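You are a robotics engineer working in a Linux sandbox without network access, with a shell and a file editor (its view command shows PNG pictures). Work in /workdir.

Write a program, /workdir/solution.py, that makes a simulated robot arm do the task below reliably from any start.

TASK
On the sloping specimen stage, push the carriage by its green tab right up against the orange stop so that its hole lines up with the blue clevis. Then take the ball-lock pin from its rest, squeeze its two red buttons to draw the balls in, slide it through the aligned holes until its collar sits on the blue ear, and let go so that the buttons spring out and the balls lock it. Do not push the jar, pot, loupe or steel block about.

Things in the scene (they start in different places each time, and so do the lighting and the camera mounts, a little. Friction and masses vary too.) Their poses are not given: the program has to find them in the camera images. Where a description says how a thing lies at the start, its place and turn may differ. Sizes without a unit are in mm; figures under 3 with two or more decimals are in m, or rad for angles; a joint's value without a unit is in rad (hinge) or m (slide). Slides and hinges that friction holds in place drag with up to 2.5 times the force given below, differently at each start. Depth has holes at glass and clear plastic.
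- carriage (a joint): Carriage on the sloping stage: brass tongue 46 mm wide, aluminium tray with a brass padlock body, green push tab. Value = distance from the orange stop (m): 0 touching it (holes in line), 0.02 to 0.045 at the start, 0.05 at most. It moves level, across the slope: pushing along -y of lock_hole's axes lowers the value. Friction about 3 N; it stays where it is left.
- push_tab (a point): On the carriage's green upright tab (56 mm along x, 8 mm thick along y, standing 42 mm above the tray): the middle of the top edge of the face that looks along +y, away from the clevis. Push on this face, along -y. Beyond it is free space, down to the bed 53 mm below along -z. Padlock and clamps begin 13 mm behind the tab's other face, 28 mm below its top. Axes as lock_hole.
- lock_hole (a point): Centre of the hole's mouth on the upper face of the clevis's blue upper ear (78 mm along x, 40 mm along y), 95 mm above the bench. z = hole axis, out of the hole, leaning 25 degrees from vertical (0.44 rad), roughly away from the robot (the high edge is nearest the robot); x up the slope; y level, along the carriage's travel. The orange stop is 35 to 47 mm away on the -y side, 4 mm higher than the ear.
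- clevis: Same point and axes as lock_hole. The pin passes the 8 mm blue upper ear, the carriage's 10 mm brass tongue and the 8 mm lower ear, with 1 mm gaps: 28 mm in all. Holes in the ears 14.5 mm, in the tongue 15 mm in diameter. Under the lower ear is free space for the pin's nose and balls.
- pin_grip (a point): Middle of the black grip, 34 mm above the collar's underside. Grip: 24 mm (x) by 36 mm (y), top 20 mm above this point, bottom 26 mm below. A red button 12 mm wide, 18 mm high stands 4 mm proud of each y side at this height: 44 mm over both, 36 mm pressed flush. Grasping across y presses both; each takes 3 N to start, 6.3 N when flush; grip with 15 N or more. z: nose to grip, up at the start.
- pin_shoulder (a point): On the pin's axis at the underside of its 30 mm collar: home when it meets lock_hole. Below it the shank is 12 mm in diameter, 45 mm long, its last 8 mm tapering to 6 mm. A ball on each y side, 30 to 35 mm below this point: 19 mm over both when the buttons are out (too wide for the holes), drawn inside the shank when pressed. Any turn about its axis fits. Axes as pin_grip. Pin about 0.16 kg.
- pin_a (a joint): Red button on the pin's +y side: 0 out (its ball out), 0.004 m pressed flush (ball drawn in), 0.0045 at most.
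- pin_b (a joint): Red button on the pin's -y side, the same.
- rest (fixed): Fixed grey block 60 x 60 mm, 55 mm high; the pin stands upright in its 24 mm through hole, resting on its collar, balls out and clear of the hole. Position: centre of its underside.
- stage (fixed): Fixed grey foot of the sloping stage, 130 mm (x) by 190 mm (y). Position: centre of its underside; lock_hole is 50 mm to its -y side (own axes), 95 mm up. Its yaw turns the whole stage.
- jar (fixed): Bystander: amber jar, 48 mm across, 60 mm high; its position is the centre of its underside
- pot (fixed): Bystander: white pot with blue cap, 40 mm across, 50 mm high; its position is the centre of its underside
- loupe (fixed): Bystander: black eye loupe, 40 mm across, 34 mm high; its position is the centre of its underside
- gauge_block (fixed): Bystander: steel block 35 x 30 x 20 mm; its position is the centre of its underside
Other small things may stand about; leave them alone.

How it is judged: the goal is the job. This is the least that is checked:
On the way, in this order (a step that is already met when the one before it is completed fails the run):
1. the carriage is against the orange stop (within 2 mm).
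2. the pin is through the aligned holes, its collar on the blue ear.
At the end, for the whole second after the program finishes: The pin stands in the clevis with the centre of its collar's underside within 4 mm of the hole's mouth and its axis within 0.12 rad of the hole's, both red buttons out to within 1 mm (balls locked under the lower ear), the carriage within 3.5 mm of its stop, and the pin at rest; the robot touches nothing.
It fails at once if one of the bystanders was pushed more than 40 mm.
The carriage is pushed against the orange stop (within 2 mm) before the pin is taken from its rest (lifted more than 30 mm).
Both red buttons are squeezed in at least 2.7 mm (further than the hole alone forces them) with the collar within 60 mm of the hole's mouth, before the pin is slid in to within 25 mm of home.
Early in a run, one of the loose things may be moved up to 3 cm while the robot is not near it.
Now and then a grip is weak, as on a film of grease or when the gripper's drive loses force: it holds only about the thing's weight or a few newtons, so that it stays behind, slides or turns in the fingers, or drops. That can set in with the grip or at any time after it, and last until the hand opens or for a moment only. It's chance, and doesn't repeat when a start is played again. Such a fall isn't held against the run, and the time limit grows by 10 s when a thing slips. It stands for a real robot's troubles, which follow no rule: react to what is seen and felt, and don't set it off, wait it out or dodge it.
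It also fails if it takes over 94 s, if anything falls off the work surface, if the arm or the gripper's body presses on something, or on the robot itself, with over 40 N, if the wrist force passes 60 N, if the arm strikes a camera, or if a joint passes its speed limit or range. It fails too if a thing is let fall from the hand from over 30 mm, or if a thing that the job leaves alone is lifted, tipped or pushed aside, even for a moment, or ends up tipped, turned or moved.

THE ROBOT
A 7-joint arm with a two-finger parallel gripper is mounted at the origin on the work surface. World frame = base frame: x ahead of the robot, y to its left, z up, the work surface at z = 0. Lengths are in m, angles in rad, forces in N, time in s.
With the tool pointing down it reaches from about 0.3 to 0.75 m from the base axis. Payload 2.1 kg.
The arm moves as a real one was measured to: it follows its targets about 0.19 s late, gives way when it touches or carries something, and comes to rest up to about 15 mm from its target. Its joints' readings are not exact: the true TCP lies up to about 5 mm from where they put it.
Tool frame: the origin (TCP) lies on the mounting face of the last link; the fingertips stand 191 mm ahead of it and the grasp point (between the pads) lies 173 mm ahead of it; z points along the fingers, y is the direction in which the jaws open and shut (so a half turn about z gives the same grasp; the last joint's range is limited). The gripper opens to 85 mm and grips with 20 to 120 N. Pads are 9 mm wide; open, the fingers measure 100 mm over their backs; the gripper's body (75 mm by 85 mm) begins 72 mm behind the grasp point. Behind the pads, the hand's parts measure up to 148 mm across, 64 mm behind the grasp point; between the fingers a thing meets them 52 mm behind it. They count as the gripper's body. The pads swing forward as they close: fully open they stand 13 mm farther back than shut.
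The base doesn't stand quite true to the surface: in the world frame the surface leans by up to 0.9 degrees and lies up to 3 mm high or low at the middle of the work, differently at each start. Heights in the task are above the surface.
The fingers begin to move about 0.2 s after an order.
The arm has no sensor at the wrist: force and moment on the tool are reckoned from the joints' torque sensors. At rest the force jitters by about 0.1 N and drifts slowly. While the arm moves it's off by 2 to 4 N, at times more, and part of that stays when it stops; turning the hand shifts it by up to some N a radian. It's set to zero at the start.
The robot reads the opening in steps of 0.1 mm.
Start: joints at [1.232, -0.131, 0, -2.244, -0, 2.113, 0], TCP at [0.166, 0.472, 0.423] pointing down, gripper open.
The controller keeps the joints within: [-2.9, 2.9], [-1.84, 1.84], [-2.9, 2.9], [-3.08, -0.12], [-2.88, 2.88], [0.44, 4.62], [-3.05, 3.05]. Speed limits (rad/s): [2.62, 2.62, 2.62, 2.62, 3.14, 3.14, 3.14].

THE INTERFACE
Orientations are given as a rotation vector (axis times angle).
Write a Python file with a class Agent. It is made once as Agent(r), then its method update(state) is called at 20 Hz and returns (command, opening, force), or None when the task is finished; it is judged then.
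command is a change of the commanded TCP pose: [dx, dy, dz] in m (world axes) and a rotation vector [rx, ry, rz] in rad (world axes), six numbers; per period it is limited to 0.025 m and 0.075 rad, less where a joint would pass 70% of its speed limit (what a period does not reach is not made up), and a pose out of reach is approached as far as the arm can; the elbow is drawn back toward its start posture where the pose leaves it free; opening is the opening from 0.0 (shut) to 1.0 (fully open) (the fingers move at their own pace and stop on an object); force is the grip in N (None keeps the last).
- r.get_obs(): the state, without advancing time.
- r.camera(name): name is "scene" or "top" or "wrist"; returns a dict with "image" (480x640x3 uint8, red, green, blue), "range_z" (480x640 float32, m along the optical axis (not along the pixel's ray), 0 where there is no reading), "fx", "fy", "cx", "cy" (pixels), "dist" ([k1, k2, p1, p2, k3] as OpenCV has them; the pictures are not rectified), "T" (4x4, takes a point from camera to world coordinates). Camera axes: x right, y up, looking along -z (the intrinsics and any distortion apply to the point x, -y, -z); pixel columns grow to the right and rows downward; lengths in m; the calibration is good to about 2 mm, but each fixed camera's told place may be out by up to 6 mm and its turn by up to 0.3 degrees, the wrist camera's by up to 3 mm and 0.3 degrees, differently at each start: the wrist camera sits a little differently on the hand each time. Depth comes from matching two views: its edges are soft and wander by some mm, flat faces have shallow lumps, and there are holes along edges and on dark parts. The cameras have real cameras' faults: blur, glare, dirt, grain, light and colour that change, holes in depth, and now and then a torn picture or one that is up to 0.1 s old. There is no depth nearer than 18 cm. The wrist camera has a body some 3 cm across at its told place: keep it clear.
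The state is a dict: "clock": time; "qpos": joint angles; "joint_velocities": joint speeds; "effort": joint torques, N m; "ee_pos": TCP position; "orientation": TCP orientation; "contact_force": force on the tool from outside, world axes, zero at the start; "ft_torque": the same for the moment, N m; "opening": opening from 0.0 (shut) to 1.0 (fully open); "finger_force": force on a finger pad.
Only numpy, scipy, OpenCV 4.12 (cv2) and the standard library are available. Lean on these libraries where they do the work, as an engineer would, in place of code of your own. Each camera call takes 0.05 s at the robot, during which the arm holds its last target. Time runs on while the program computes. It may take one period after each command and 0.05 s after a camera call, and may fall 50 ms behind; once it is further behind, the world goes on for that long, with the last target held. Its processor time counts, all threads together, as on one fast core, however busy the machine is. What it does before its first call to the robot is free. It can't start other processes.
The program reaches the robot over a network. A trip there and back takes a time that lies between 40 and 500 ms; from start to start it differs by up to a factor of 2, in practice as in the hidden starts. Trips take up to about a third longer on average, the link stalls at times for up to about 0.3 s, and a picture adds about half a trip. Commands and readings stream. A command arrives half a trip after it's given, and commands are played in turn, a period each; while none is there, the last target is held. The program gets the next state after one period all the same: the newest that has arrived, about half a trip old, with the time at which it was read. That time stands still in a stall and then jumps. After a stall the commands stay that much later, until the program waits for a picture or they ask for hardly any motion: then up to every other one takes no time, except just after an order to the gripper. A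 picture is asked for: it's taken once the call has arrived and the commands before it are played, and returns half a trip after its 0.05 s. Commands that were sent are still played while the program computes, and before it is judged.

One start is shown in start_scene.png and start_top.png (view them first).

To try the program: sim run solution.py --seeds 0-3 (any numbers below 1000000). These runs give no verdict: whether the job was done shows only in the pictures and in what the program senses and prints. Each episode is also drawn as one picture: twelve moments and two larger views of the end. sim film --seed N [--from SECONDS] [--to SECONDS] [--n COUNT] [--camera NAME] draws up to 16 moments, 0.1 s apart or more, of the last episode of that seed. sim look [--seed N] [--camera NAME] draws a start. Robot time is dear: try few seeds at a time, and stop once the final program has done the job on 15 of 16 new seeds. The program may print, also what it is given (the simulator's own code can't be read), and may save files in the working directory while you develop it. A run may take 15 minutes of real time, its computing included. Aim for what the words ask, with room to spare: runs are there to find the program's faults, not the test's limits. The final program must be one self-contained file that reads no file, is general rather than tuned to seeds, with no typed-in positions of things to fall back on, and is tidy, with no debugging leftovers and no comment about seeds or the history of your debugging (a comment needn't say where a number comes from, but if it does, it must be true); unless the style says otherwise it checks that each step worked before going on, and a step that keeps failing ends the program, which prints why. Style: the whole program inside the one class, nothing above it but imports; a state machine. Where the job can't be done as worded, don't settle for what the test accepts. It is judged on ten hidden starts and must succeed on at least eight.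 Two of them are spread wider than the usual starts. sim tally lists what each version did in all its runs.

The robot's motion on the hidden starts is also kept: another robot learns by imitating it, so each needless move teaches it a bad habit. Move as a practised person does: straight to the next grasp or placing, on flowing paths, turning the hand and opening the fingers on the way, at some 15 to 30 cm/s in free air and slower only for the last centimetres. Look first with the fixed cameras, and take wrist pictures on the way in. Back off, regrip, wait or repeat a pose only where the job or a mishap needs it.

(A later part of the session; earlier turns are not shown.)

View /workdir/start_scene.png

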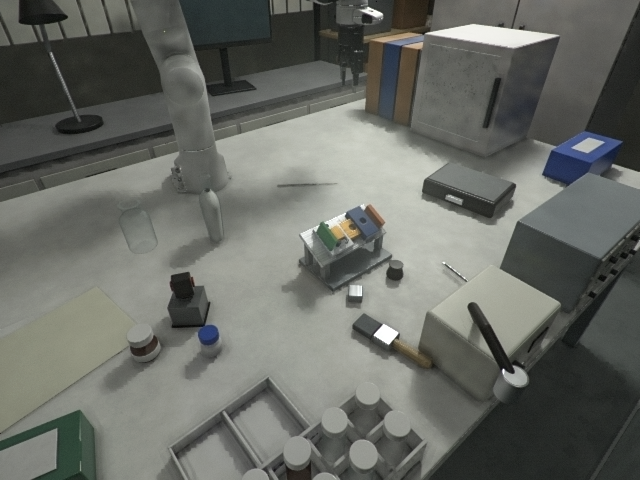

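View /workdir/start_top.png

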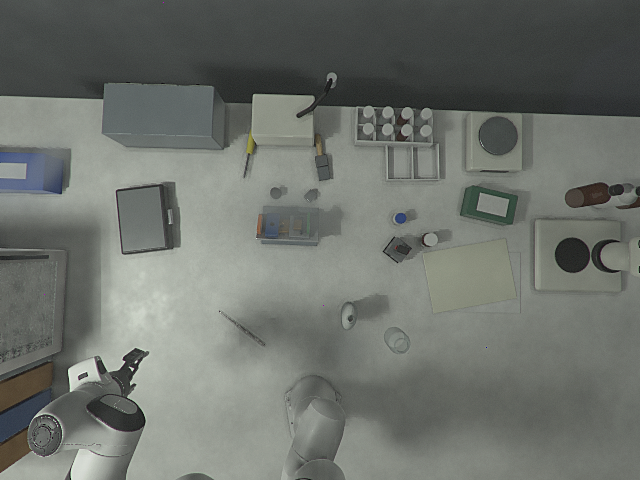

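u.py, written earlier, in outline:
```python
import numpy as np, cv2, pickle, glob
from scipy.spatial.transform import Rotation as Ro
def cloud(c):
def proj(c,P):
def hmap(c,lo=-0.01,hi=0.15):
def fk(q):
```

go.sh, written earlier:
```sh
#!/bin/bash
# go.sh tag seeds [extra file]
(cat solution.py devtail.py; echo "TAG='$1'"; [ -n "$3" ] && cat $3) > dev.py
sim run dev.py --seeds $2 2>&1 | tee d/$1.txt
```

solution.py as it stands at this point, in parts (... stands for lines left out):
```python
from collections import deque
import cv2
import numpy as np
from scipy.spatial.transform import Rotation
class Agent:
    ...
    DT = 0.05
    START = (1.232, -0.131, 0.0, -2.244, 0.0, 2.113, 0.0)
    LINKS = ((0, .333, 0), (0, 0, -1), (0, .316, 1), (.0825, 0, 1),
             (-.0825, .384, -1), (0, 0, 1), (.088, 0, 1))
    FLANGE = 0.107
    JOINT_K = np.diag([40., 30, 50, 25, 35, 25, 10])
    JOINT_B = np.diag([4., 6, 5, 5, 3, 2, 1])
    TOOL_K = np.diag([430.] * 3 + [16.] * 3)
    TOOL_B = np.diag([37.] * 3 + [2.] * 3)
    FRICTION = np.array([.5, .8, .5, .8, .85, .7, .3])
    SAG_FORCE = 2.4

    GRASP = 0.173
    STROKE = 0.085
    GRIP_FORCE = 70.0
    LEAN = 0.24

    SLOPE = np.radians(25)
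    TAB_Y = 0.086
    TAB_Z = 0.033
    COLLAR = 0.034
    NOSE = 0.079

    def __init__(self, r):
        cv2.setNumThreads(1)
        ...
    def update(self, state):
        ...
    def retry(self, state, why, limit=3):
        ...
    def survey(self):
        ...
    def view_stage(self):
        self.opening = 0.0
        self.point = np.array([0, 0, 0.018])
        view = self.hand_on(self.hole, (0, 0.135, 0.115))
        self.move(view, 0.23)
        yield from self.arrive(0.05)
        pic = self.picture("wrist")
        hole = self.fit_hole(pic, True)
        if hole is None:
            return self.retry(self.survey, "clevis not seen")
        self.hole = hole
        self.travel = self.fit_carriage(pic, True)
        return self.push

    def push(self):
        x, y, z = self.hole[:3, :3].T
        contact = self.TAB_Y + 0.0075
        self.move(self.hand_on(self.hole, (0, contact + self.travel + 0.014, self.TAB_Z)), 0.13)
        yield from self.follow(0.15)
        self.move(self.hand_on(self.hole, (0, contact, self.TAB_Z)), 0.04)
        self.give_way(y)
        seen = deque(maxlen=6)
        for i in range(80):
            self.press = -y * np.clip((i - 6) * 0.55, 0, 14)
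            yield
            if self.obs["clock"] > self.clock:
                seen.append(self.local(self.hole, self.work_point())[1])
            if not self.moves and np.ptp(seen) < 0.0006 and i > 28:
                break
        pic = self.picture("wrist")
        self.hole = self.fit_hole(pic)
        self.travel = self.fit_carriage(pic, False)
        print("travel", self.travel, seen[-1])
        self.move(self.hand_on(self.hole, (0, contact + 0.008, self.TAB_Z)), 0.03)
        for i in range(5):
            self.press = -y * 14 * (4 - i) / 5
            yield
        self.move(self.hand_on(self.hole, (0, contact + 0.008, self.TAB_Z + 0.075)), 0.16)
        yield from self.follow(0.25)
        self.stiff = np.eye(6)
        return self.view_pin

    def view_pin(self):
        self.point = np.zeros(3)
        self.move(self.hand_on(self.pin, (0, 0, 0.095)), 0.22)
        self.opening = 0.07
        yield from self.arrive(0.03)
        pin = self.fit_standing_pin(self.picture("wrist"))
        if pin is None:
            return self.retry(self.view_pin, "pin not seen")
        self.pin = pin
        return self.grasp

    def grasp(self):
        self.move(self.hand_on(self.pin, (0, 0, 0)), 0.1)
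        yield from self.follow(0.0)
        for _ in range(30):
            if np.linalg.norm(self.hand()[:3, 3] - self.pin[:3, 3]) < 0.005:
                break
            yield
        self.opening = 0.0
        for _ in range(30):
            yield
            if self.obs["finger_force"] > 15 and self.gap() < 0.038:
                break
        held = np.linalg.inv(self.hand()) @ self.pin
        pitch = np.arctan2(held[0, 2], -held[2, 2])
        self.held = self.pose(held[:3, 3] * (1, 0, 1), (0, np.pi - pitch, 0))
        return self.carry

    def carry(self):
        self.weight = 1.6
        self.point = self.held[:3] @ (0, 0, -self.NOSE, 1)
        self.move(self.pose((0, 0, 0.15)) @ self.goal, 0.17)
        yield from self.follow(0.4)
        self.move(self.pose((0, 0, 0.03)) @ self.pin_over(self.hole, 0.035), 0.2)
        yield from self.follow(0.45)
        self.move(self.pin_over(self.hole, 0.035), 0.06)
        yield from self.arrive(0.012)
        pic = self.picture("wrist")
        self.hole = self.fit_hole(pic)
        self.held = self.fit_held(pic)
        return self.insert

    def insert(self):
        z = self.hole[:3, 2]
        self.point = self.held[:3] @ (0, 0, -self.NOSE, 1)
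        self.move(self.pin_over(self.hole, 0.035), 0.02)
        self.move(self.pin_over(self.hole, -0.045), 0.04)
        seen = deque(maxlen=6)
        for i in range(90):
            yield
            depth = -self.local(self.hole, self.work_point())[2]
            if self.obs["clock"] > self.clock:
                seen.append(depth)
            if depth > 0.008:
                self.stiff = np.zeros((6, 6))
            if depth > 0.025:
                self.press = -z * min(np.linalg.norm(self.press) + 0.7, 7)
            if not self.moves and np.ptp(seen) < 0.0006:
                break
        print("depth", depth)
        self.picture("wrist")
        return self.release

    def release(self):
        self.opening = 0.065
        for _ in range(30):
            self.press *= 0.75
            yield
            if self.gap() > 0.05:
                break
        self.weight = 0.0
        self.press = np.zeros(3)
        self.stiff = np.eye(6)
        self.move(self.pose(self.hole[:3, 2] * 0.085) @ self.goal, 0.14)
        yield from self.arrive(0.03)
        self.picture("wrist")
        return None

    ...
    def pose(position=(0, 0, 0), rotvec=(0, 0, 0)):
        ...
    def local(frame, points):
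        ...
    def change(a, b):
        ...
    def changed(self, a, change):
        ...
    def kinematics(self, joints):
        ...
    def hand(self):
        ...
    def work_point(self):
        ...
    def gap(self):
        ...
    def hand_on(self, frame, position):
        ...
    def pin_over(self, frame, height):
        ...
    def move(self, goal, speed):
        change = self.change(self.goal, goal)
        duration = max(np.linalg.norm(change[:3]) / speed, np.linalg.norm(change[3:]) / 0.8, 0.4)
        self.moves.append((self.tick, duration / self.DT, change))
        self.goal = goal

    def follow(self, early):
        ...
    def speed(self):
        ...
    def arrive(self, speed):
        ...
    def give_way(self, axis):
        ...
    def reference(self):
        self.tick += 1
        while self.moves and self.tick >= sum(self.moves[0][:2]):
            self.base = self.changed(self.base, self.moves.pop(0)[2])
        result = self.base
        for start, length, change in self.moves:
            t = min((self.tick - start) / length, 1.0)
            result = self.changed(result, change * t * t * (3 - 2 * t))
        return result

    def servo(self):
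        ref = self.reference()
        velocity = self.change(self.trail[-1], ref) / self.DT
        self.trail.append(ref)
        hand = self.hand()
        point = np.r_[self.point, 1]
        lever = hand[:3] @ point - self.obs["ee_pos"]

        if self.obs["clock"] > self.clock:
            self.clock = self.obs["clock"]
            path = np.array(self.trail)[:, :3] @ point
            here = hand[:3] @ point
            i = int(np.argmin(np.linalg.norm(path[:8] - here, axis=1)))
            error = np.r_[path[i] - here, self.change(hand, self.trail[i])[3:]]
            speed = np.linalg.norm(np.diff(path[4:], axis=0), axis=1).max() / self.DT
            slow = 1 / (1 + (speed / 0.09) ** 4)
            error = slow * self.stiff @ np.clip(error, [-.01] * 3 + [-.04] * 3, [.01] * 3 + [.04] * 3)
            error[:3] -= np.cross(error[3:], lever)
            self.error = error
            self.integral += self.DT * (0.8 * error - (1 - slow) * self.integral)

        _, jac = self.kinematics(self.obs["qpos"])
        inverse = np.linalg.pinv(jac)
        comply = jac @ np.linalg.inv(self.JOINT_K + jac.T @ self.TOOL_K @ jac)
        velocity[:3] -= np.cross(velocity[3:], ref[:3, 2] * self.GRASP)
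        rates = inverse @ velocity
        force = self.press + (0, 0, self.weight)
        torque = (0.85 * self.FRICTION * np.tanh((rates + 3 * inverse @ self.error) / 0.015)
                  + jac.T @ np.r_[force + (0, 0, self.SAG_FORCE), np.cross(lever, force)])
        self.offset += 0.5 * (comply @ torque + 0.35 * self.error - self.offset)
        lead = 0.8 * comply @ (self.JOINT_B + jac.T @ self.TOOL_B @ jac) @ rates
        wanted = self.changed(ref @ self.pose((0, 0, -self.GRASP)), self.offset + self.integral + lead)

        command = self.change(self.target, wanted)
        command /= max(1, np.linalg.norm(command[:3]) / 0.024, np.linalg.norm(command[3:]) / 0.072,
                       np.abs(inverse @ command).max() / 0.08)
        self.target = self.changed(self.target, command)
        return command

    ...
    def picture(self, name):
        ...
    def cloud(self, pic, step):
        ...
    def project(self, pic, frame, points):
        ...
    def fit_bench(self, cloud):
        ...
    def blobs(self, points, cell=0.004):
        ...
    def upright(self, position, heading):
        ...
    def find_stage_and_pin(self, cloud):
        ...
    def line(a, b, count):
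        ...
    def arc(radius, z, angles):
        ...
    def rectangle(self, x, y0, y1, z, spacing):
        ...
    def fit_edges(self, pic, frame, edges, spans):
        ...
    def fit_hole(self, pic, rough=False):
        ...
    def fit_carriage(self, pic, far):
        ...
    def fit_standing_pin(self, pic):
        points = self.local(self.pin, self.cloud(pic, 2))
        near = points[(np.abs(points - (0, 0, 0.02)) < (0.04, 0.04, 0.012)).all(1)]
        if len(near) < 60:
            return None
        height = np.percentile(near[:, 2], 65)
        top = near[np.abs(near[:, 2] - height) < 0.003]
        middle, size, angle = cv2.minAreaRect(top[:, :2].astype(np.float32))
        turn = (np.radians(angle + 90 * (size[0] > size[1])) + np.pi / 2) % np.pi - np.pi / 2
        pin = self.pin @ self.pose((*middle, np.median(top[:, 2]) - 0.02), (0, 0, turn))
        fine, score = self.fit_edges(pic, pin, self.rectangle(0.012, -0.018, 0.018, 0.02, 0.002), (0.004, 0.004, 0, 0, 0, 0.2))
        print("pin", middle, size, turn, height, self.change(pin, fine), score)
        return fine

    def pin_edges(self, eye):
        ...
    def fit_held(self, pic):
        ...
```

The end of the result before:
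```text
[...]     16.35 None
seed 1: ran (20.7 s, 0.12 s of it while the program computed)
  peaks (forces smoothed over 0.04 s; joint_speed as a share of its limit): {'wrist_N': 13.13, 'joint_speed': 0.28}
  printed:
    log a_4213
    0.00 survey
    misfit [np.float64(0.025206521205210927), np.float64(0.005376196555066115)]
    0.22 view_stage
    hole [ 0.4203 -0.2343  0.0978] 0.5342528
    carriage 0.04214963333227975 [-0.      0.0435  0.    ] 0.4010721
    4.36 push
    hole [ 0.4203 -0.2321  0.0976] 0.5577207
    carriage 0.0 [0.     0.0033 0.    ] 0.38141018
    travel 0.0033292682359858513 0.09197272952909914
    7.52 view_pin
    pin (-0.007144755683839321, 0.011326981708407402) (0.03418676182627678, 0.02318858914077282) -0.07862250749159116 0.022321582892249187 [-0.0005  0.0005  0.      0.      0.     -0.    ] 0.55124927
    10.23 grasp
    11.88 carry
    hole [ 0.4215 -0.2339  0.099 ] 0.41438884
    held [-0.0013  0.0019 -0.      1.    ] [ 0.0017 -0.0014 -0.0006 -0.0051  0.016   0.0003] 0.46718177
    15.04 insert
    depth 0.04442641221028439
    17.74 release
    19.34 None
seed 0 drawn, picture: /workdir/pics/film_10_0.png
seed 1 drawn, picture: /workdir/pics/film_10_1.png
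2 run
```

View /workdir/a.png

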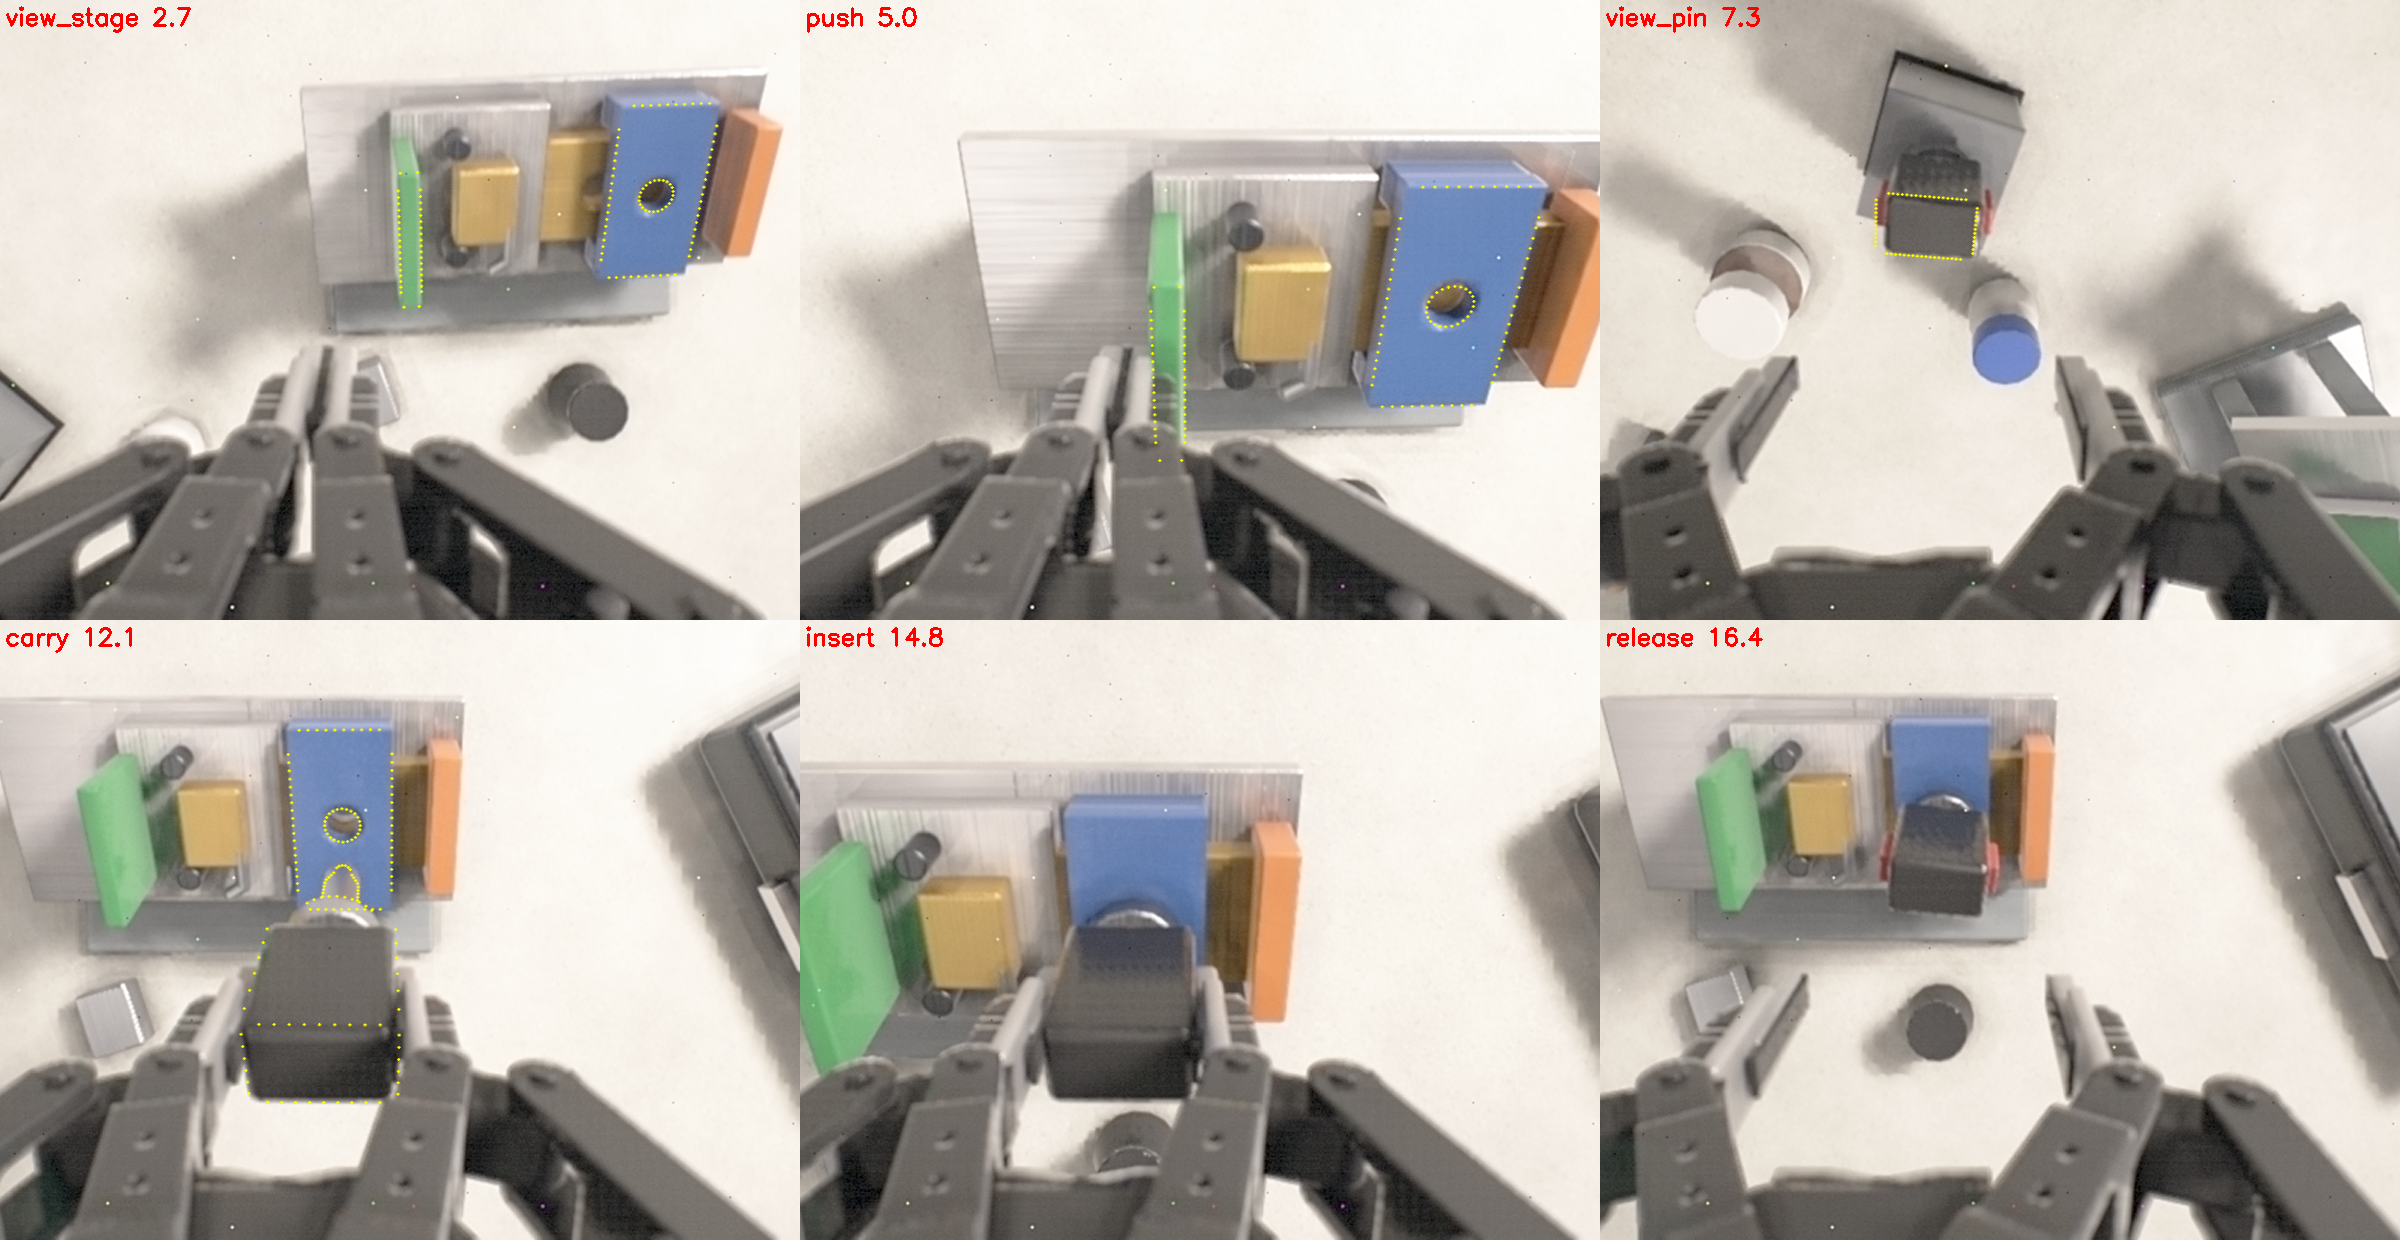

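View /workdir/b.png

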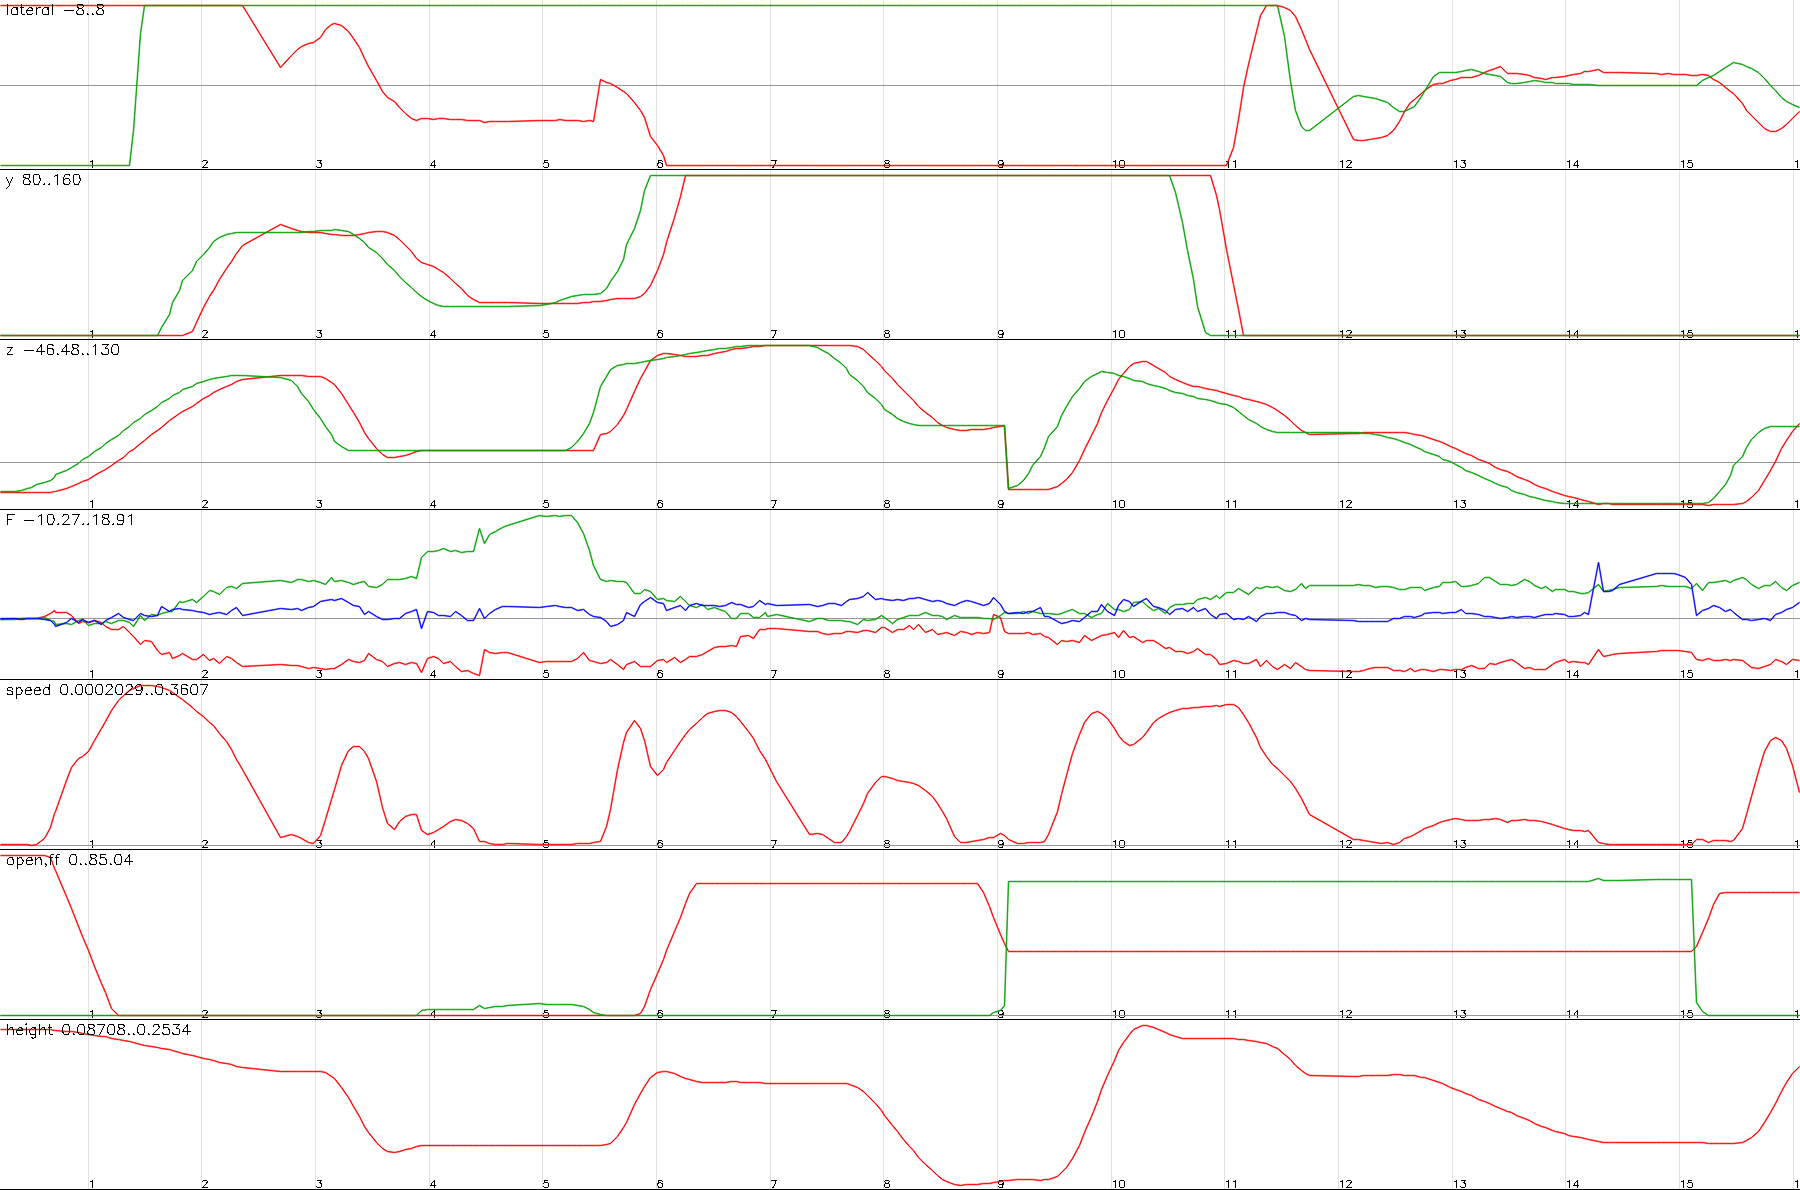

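```bash
cd /workdir; cat > v6.py <<'E'
from u import *
rows=[]
for f in sorted(glob.glob('d/a_*.pk')):
    log,pics=pickle.load(open(f,'rb'));ims=[]
    for n,p,o,d in pics[4:]:
        z=p['range_z'];im=cv2.applyColorMap(np.clip((z-.17)/.15*255,0,255).astype(np.uint8),cv2.COLORMAP_TURBO);im[z==0]=0
        for x in ((255*(p['image'][...,::-1]/255)**.7).astype(np.uint8),im): ims.append(cv2.resize(x[140:420,210:380],None,fx=2.4,fy=2.4,interpolation=cv2.INTER_CUBIC))
    rows.append(np.hstack(ims))
cv2.imwrite('a.png',np.vstack(rows))
E
python3 v6.py
```

View /workdir/a.png

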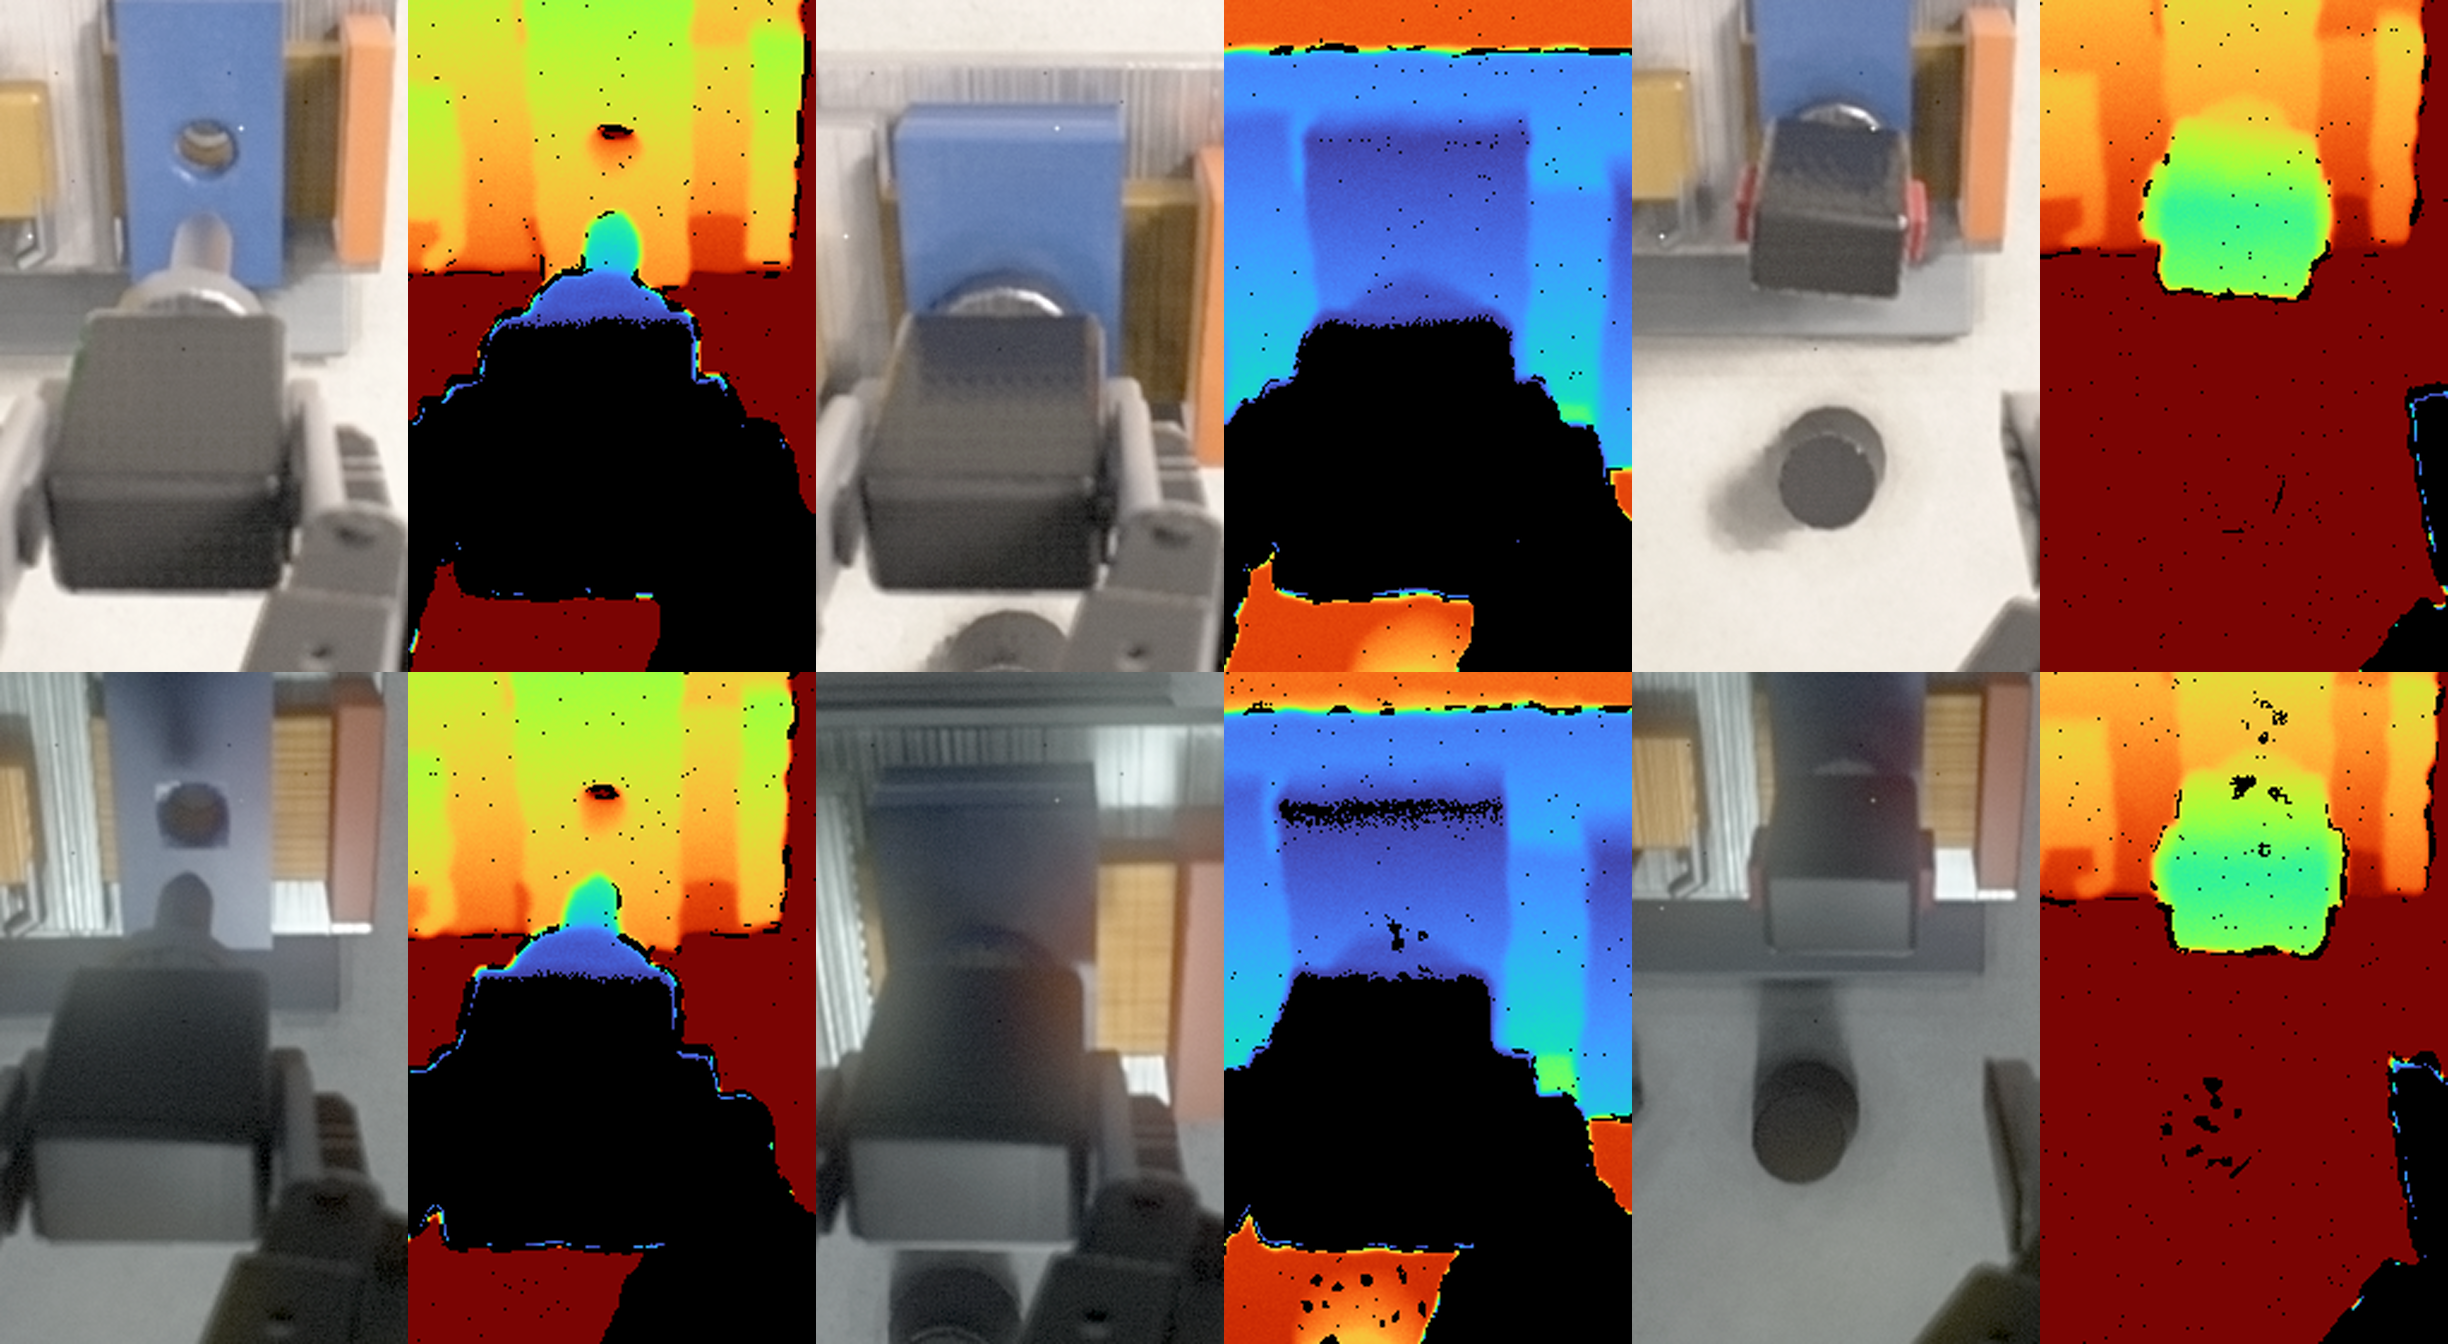

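```bash
cd /workdir; python3 - <<'E'
s=open('solution.py').read()
s=s.replace("TAB_Y = 0.086","TAB_Y = 0.089")
s=s.replace("""        duration = max(np.linalg.norm(change[:3]) / speed, np.linalg.norm(change[3:]) / 0.8, 0.4)
        self.moves.append((self.tick, duration / self.DT, change))""","""        duration = max(np.linalg.norm(change[:3]) / speed, np.linalg.norm(change[3:]) / 0.9, 0.1) + self.RAMP
        self.moves.append((self.tick, duration / self.DT, change))""")
s=s.replace("    DT = 0.05\n","    DT = 0.05\n    RAMP = 0.45\n")
s=s.replace("""            t = min((self.tick - start) / length, 1.0)
            result = self.changed(result, change * t * t * (3 - 2 * t))""","""            ramp = self.RAMP / self.DT
            t = self.tick - start - np.array([0, length - ramp])
            part = np.clip(t / ramp, 0, 1)
            run = ramp * (part ** 3 - part ** 4 / 2) + np.maximum(t - ramp, 0)
            result = self.changed(result, change * (run[0] - run[1]) / (length - ramp))""")
s=s.replace("lead = 0.8 *","lead = 0.55 *")
s=s.replace("self.move(view, 0.23)","self.move(view, 0.28)")
s=s.replace("self.TAB_Z)), 0.13)\n        yield from self.follow(0.15)","self.TAB_Z)), 0.15)\n        yield from self.follow(0.25)")
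s=s.replace("self.TAB_Z)), 0.04)","self.TAB_Z)), 0.05)")
s=s.replace("self.TAB_Z + 0.075)), 0.16)\n        yield from self.follow(0.25)","self.TAB_Z + 0.075)), 0.2)\n        yield from self.follow(0.45)")
s=s.replace("(0, 0, 0.095)), 0.22)","(0, 0, 0.095)), 0.27)").replace("(0, 0, 0)), 0.1)","(0, 0, 0)), 0.14)")
s=s.replace("self.goal, 0.17)\n        yield from self.follow(0.4)","self.goal, 0.22)\n        yield from self.follow(0.6)")
s=s.replace("0.035), 0.2)\n        yield from self.follow(0.45)","0.035), 0.25)\n        yield from self.follow(0.5)").replace("0.035), 0.06)","0.035), 0.1)")
s=s.replace("-0.045), 0.04)","-0.045), 0.055)").replace("self.goal, 0.14)","self.goal, 0.2)")
s=s.replace("        return fine\n","        return pin\n")
open('solution.py','w').write(s)
E
./go.sh b 2-11 | grep -v -e misfit -e drawn -e "^    [0-9.]* [a-z_]*$" | cut -c1-200
cat > grip.py <<'E'
import sys
from u import *
S=[]
for f in sorted(glob.glob('d/%s*.pk'%sys.argv[1])):
    log,pics=pickle.load(open(f,'rb'));t=np.array([l['st']['clock'] for l in log])
    S.append((f,t,[[l['st']['opening']*85 for l in log],[l['st']['finger_force'] for l in log],[l['wp'][2]*300 for l in log]]))
plot(S,'b.png',H=120)
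E
python3 grip.py b_
```

View /workdir/b.png

```text
seed 2: ran (20.03 s, 0.12 s of it while the program computed)
  peaks (forces smoothed over 0.04 s; joint_speed as a share of its limit): {'wrist_N': 13.66, 'joint_speed': 0.25}
  printed:
    log b_6314
    hole [0.4967 0.2911 0.096 ] 0.4443443
    carriage 0.037242154276538736 [ 0.      0.0368 -0.    ] 0.46629864
    hole [0.4964 0.2932 0.0969] 0.44325083
    carriage 0.0 [-0.      0.0014 -0.    ] 0.43755955
    travel 0.0014207317671034662 0.09482510821508892
    pin (0.0012585688382387161, 0.010126588866114616) (0.03373987600207329, 0.02208572067320347) -0.001855424331457911 0.016713289831034695 [-0.0002 -0.0012 -0.     -0.     -0.0001  0.0103] 0.58191967
    hole [0.4979 0.292  0.0969] 0.5068241
    held [-0.0018  0.0008  0.      1.    ] [ 0.0013 -0.0012 -0.0007 -0.0139 -0.0474 -0.0002] 0.39943564
    depth 0.045362404630781145
    18.68 None
seed 3: ran (19.72 s, 0.12 s of it while the program computed)
  peaks (forces smoothed over 0.04 s; joint_speed as a share of its limit): {'wrist_N': 13.39, 'joint_speed': 0.36}
  printed:
    log b_6317
    hole [ 0.4571 -0.1345  0.0916] 0.6078111
    carriage 0.0355103308189325 [ 0.      0.0346 -0.    ] 0.4974978
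    hole [ 0.4577 -0.132   0.0917] 0.54700834
    carriage 0.0 [-0.      0.0004 -0.    ] 0.45257348
    travel 0.00035975610201314693 0.09387989290836268
    pin (0.0007272008806467056, -0.002455921843647957) (0.023601794615387917, 0.03445719555020332) 0.08595101914640702 0.02403685310906322 [-0.0009 -0.0004 -0.     -0.0008  0.      0.0662] 0.6639895
    hole [ 0.4597 -0.1341  0.0931] 0.56269634
    held [ 0.0023  0.0026 -0.      1.    ] [-0.0019 -0.0028  0.0009  0.0027 -0.0464 -0.0005] 0.42753983
    depth 0.04452804158938578
    18.37 None
seed 4: ran (20.62 s, 0.13 s of it while the program computed)
  peaks (forces smoothed over 0.04 s; joint_speed as a share of its limit): {'wrist_N': 14.1, 'joint_speed': 0.3}
  printed:
    log b_6319
    hole [0.4428 0.3118 0.0945] 0.6067658
    carriage 0.04076414280717541 [0.     0.0403 0.    ] 0.500389
    hole [0.443  0.3135 0.0957] 0.5687438
    carriage 0.0 [-0.      0.0009  0.    ] 0.4582983
    travel 0.0009085365966325838 0.09505902205794546
    pin (-0.0042700376361608505, 0.007717519998550415) (0.023067912086844444, 0.03520868718624115) 0.10765074699161703 0.026964208378404665 [-0.0008 -0.0003  0.      0.0003  0.0001  0.0294] 0.6219655
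    hole [0.4448 0.3116 0.0954] 0.6043483
    held [-0.0016  0.0005  0.      1.    ] [ 0.0012 -0.0009 -0.0007 -0.0015 -0.0051  0.0001] 0.41640815
    depth 0.04541414390017432
    19.27 None
seed 5: ran (21.67 s, 0.07 s of it while the program computed)
  peaks (forces smoothed over 0.04 s; joint_speed as a share of its limit): {'wrist_N': 22.25, 'joint_speed': 0.41}
  printed:
    log b_6318
    hole [ 0.5714 -0.1647  0.0905] 0.6199485
    carriage 0.04447656022941235 [ 0.      0.0439 -0.    ] 0.4687875
    hole [ 0.5721 -0.1624  0.091 ] 0.6039894
    carriage 0.0 [ 0.      0.0016 -0.    ] 0.43176204
    travel 0.0016036585990975294 0.09466703175322262
    pin (-0.0013538748025894165, -0.0018875114619731903) (0.024652065709233284, 0.033640891313552856) 0.18486550753099285 0.022272817279163967 [-0.0009 -0.0004 -0.      0.     -0.0001  0.0118] 0.65434
    hole [ 0.573  -0.1651  0.0921] 0.5603095
    held [ 0.0021  0.0027 -0.      1.    ] [-0.0023 -0.0024  0.0008 -0.0027 -0.0177 -0.0004] 0.3824799
    depth 0.001708454923987709
    20.29 None
seed 6: ran (19.85 s, 0.11 s of it while the program computed)
  peaks (forces smoothed over 0.04 s; joint_speed as a share of its limit): {'wrist_N': 13.28, 'joint_speed': 0.23}
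  printed:
    log b_7745
    hole [0.4315 0.142  0.1003] 0.49969906
    carriage 0.045118664188261576 [-0.      0.0441  0.    ] 0.4058706
    hole [0.4319 0.144  0.101 ] 0.5152986
    carriage 0.0 [ 0.      0.0003 -0.    ] 0.47302073
    travel 0.0002682926846531715 0.09501584051200376
    pin (-0.002114243805408478, 0.0016720443964004517) (0.023539485409855843, 0.03452671691775322) 0.023700754267484303 0.023542018208481785 [-0.0006 -0.0006  0.      0.0008  0.0002  0.0838] 0.5109189
    hole [0.4334 0.1425 0.1018] 0.38066292
    held [-0.003   0.0035  0.      1.    ] [ 0.0024 -0.0038 -0.0013 -0.0018 -0.0205  0.    ] 0.41511288
    depth 0.043318690278368925
    18.48 None
seed 7: ran (22.4 s, 0.11 s of it while the program computed)
  peaks (forces smoothed over 0.04 s; joint_speed as a share of its limit): {'wrist_N': 23.05, 'joint_speed': 0.42}
  printed:
    log b_7775
    hole [ 0.5369 -0.2092  0.0942] 0.5634569
    carriage 0.031661294852373456 [-0.      0.0311  0.    ] 0.43283185
    hole [ 0.5381 -0.2068  0.0945] 0.5188584
    carriage 0.0 [ 0.      0.0004 -0.    ] 0.43273908
    travel 0.00042073171767519025 0.09296371495332764
    pin (-0.0030293716117739677, 0.0036476710811257362) (0.033936820924282074, 0.02284189686179161) -0.15256584094791492 0.022220548021796366 [-0.0004 -0.0007 -0.     -0.0001 -0.0001  0.0132] 0.569963
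    hole [ 0.5392 -0.2094  0.0955] 0.54105705
    held [0.001  0.0052 0.     1.    ] [-0.0019 -0.0049  0.0003  0.0027  0.0141  0.0003] 0.3609354
    depth 0.0010061183899205265
    21.01 None
seed 8: ran (20.3 s, 0.12 s of it while the program computed)
  peaks (forces smoothed over 0.04 s; joint_speed as a share of its limit): {'wrist_N': 12.3, 'joint_speed': 0.27}
  printed:
    log b_7861
    hole [0.4747 0.1874 0.0953] 0.57393014
    carriage 0.02550349930749113 [-0.     0.025  0.   ] 0.45799524
    hole [0.4744 0.1896 0.0959] 0.45442757
    carriage 0.0 [-0.      0.0004  0.    ] 0.47823343
    travel 0.00042073171494936076 0.09303962541601458
    pin (-0.002018517814576626, 0.003703470341861248) (0.02236492559313774, 0.033914364874362946) 0.017280279635548013 0.018861576191179882 [-0.0002 -0.0005  0.      0.0004  0.0001  0.0588] 0.5901296
    hole [0.4767 0.1887 0.0961] 0.5904906
    held [0.0011 0.0029 0.     1.    ] [-0.0004 -0.0031  0.0005  0.0046 -0.0219 -0.    ] 0.42433396
    depth 0.04512041890090482
    18.93 None
seed 9: ran (20.16 s, 0.12 s of it while the program computed)
  peaks (forces smoothed over 0.04 s; joint_speed as a share of its limit): {'wrist_N': 13.4, 'joint_speed': 0.4}
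  printed:
    log b_7864
    hole [ 0.5579 -0.0739  0.0936] 0.4694222
    carriage 0.04194988721049117 [-0.      0.0413  0.    ] 0.4571206
    hole [ 0.5585 -0.0716  0.0943] 0.50129247
    carriage 0.0 [-0.      0.0023  0.    ] 0.3982672
    travel 0.0023048780458729645 0.09610587347460088
    pin (0.0032659582793712616, 0.002981303259730339) (0.03650234639644623, 0.023775488138198853) -0.18537278978438287 0.022979023098407412 [-0.0009 -0.0013  0.      0.0001  0.0001  0.0074] 0.5737613
    hole [ 0.56   -0.0745  0.0949] 0.5071419
    held [0.0017 0.0014 0.     1.    ] [-0.0012 -0.0017  0.0008  0.0084 -0.0427  0.0001] 0.35494718
    depth 0.04438026257238443
    18.79 None
seed 10: ran (21.96 s, 0.1 s of it while the program computed)
  peaks (forces smoothed over 0.04 s; joint_speed as a share of its limit): {'wrist_N': 11.67, 'joint_speed': 0.48}
  printed:
    log b_9285
    hole [0.6174 0.3048 0.094 ] 0.6223223
    carriage 0.03990230838009812 [-0.      0.0389  0.    ] 0.46870556
    hole [0.6177 0.3072 0.0952] 0.5593039
    carriage 0.0 [ 0.      0.0005 -0.    ] 0.45767576
    travel 0.000512195132309333 0.09199380376543849
    pin (-0.002124740742146969, 0.007191729731857777) (0.03337060287594795, 0.02359813079237938) -0.008268316236368811 0.02999775824637758 [-0.0011  0.0009  0.     -0.0001  0.0001 -0.0074] 0.5449856
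    hole [0.6193 0.3048 0.0954] 0.5462298
    held [-0.0037  0.006   0.      1.    ] [ 0.0018 -0.0065 -0.0017 -0.0086 -0.0342 -0.001 ] 0.35974303
    depth 0.04516955625844966
    20.57 None
seed 11: ran (21.22 s, 0.05 s of it while the program computed)
  peaks (forces smoothed over 0.04 s; joint_speed as a share of its limit): {'wrist_N': 14.12, 'joint_speed': 0.21}
  printed:
    log b_9398
    hole [0.4182 0.3309 0.088 ] 0.61238974
    carriage 0.02840419127287623 [-0.      0.0279  0.    ] 0.45388928
    hole [0.4186 0.3322 0.0885] 0.5584445
    carriage 0.0 [-0.     0.002  0.   ] 0.43464375
    travel 0.0020121951546610705 0.09658929392138217
    pin (-0.006755600683391094, 0.0005585961043834686) (0.03454079106450081, 0.024298015981912613) -0.18606188271644086 0.025424983722228 [-0.001   0.0003 -0.     -0.0001  0.0004  0.0632] 0.55016667
    hole [0.4197 0.3307 0.0881] 0.54691195
    held [ 0.002  -0.0002 -0.      1.    ] [-0.0016  0.0008  0.0008 -0.0052 -0.0153  0.0003] 0.3786717
    depth 0.04480437924392769
    19.82 None
10 run
```

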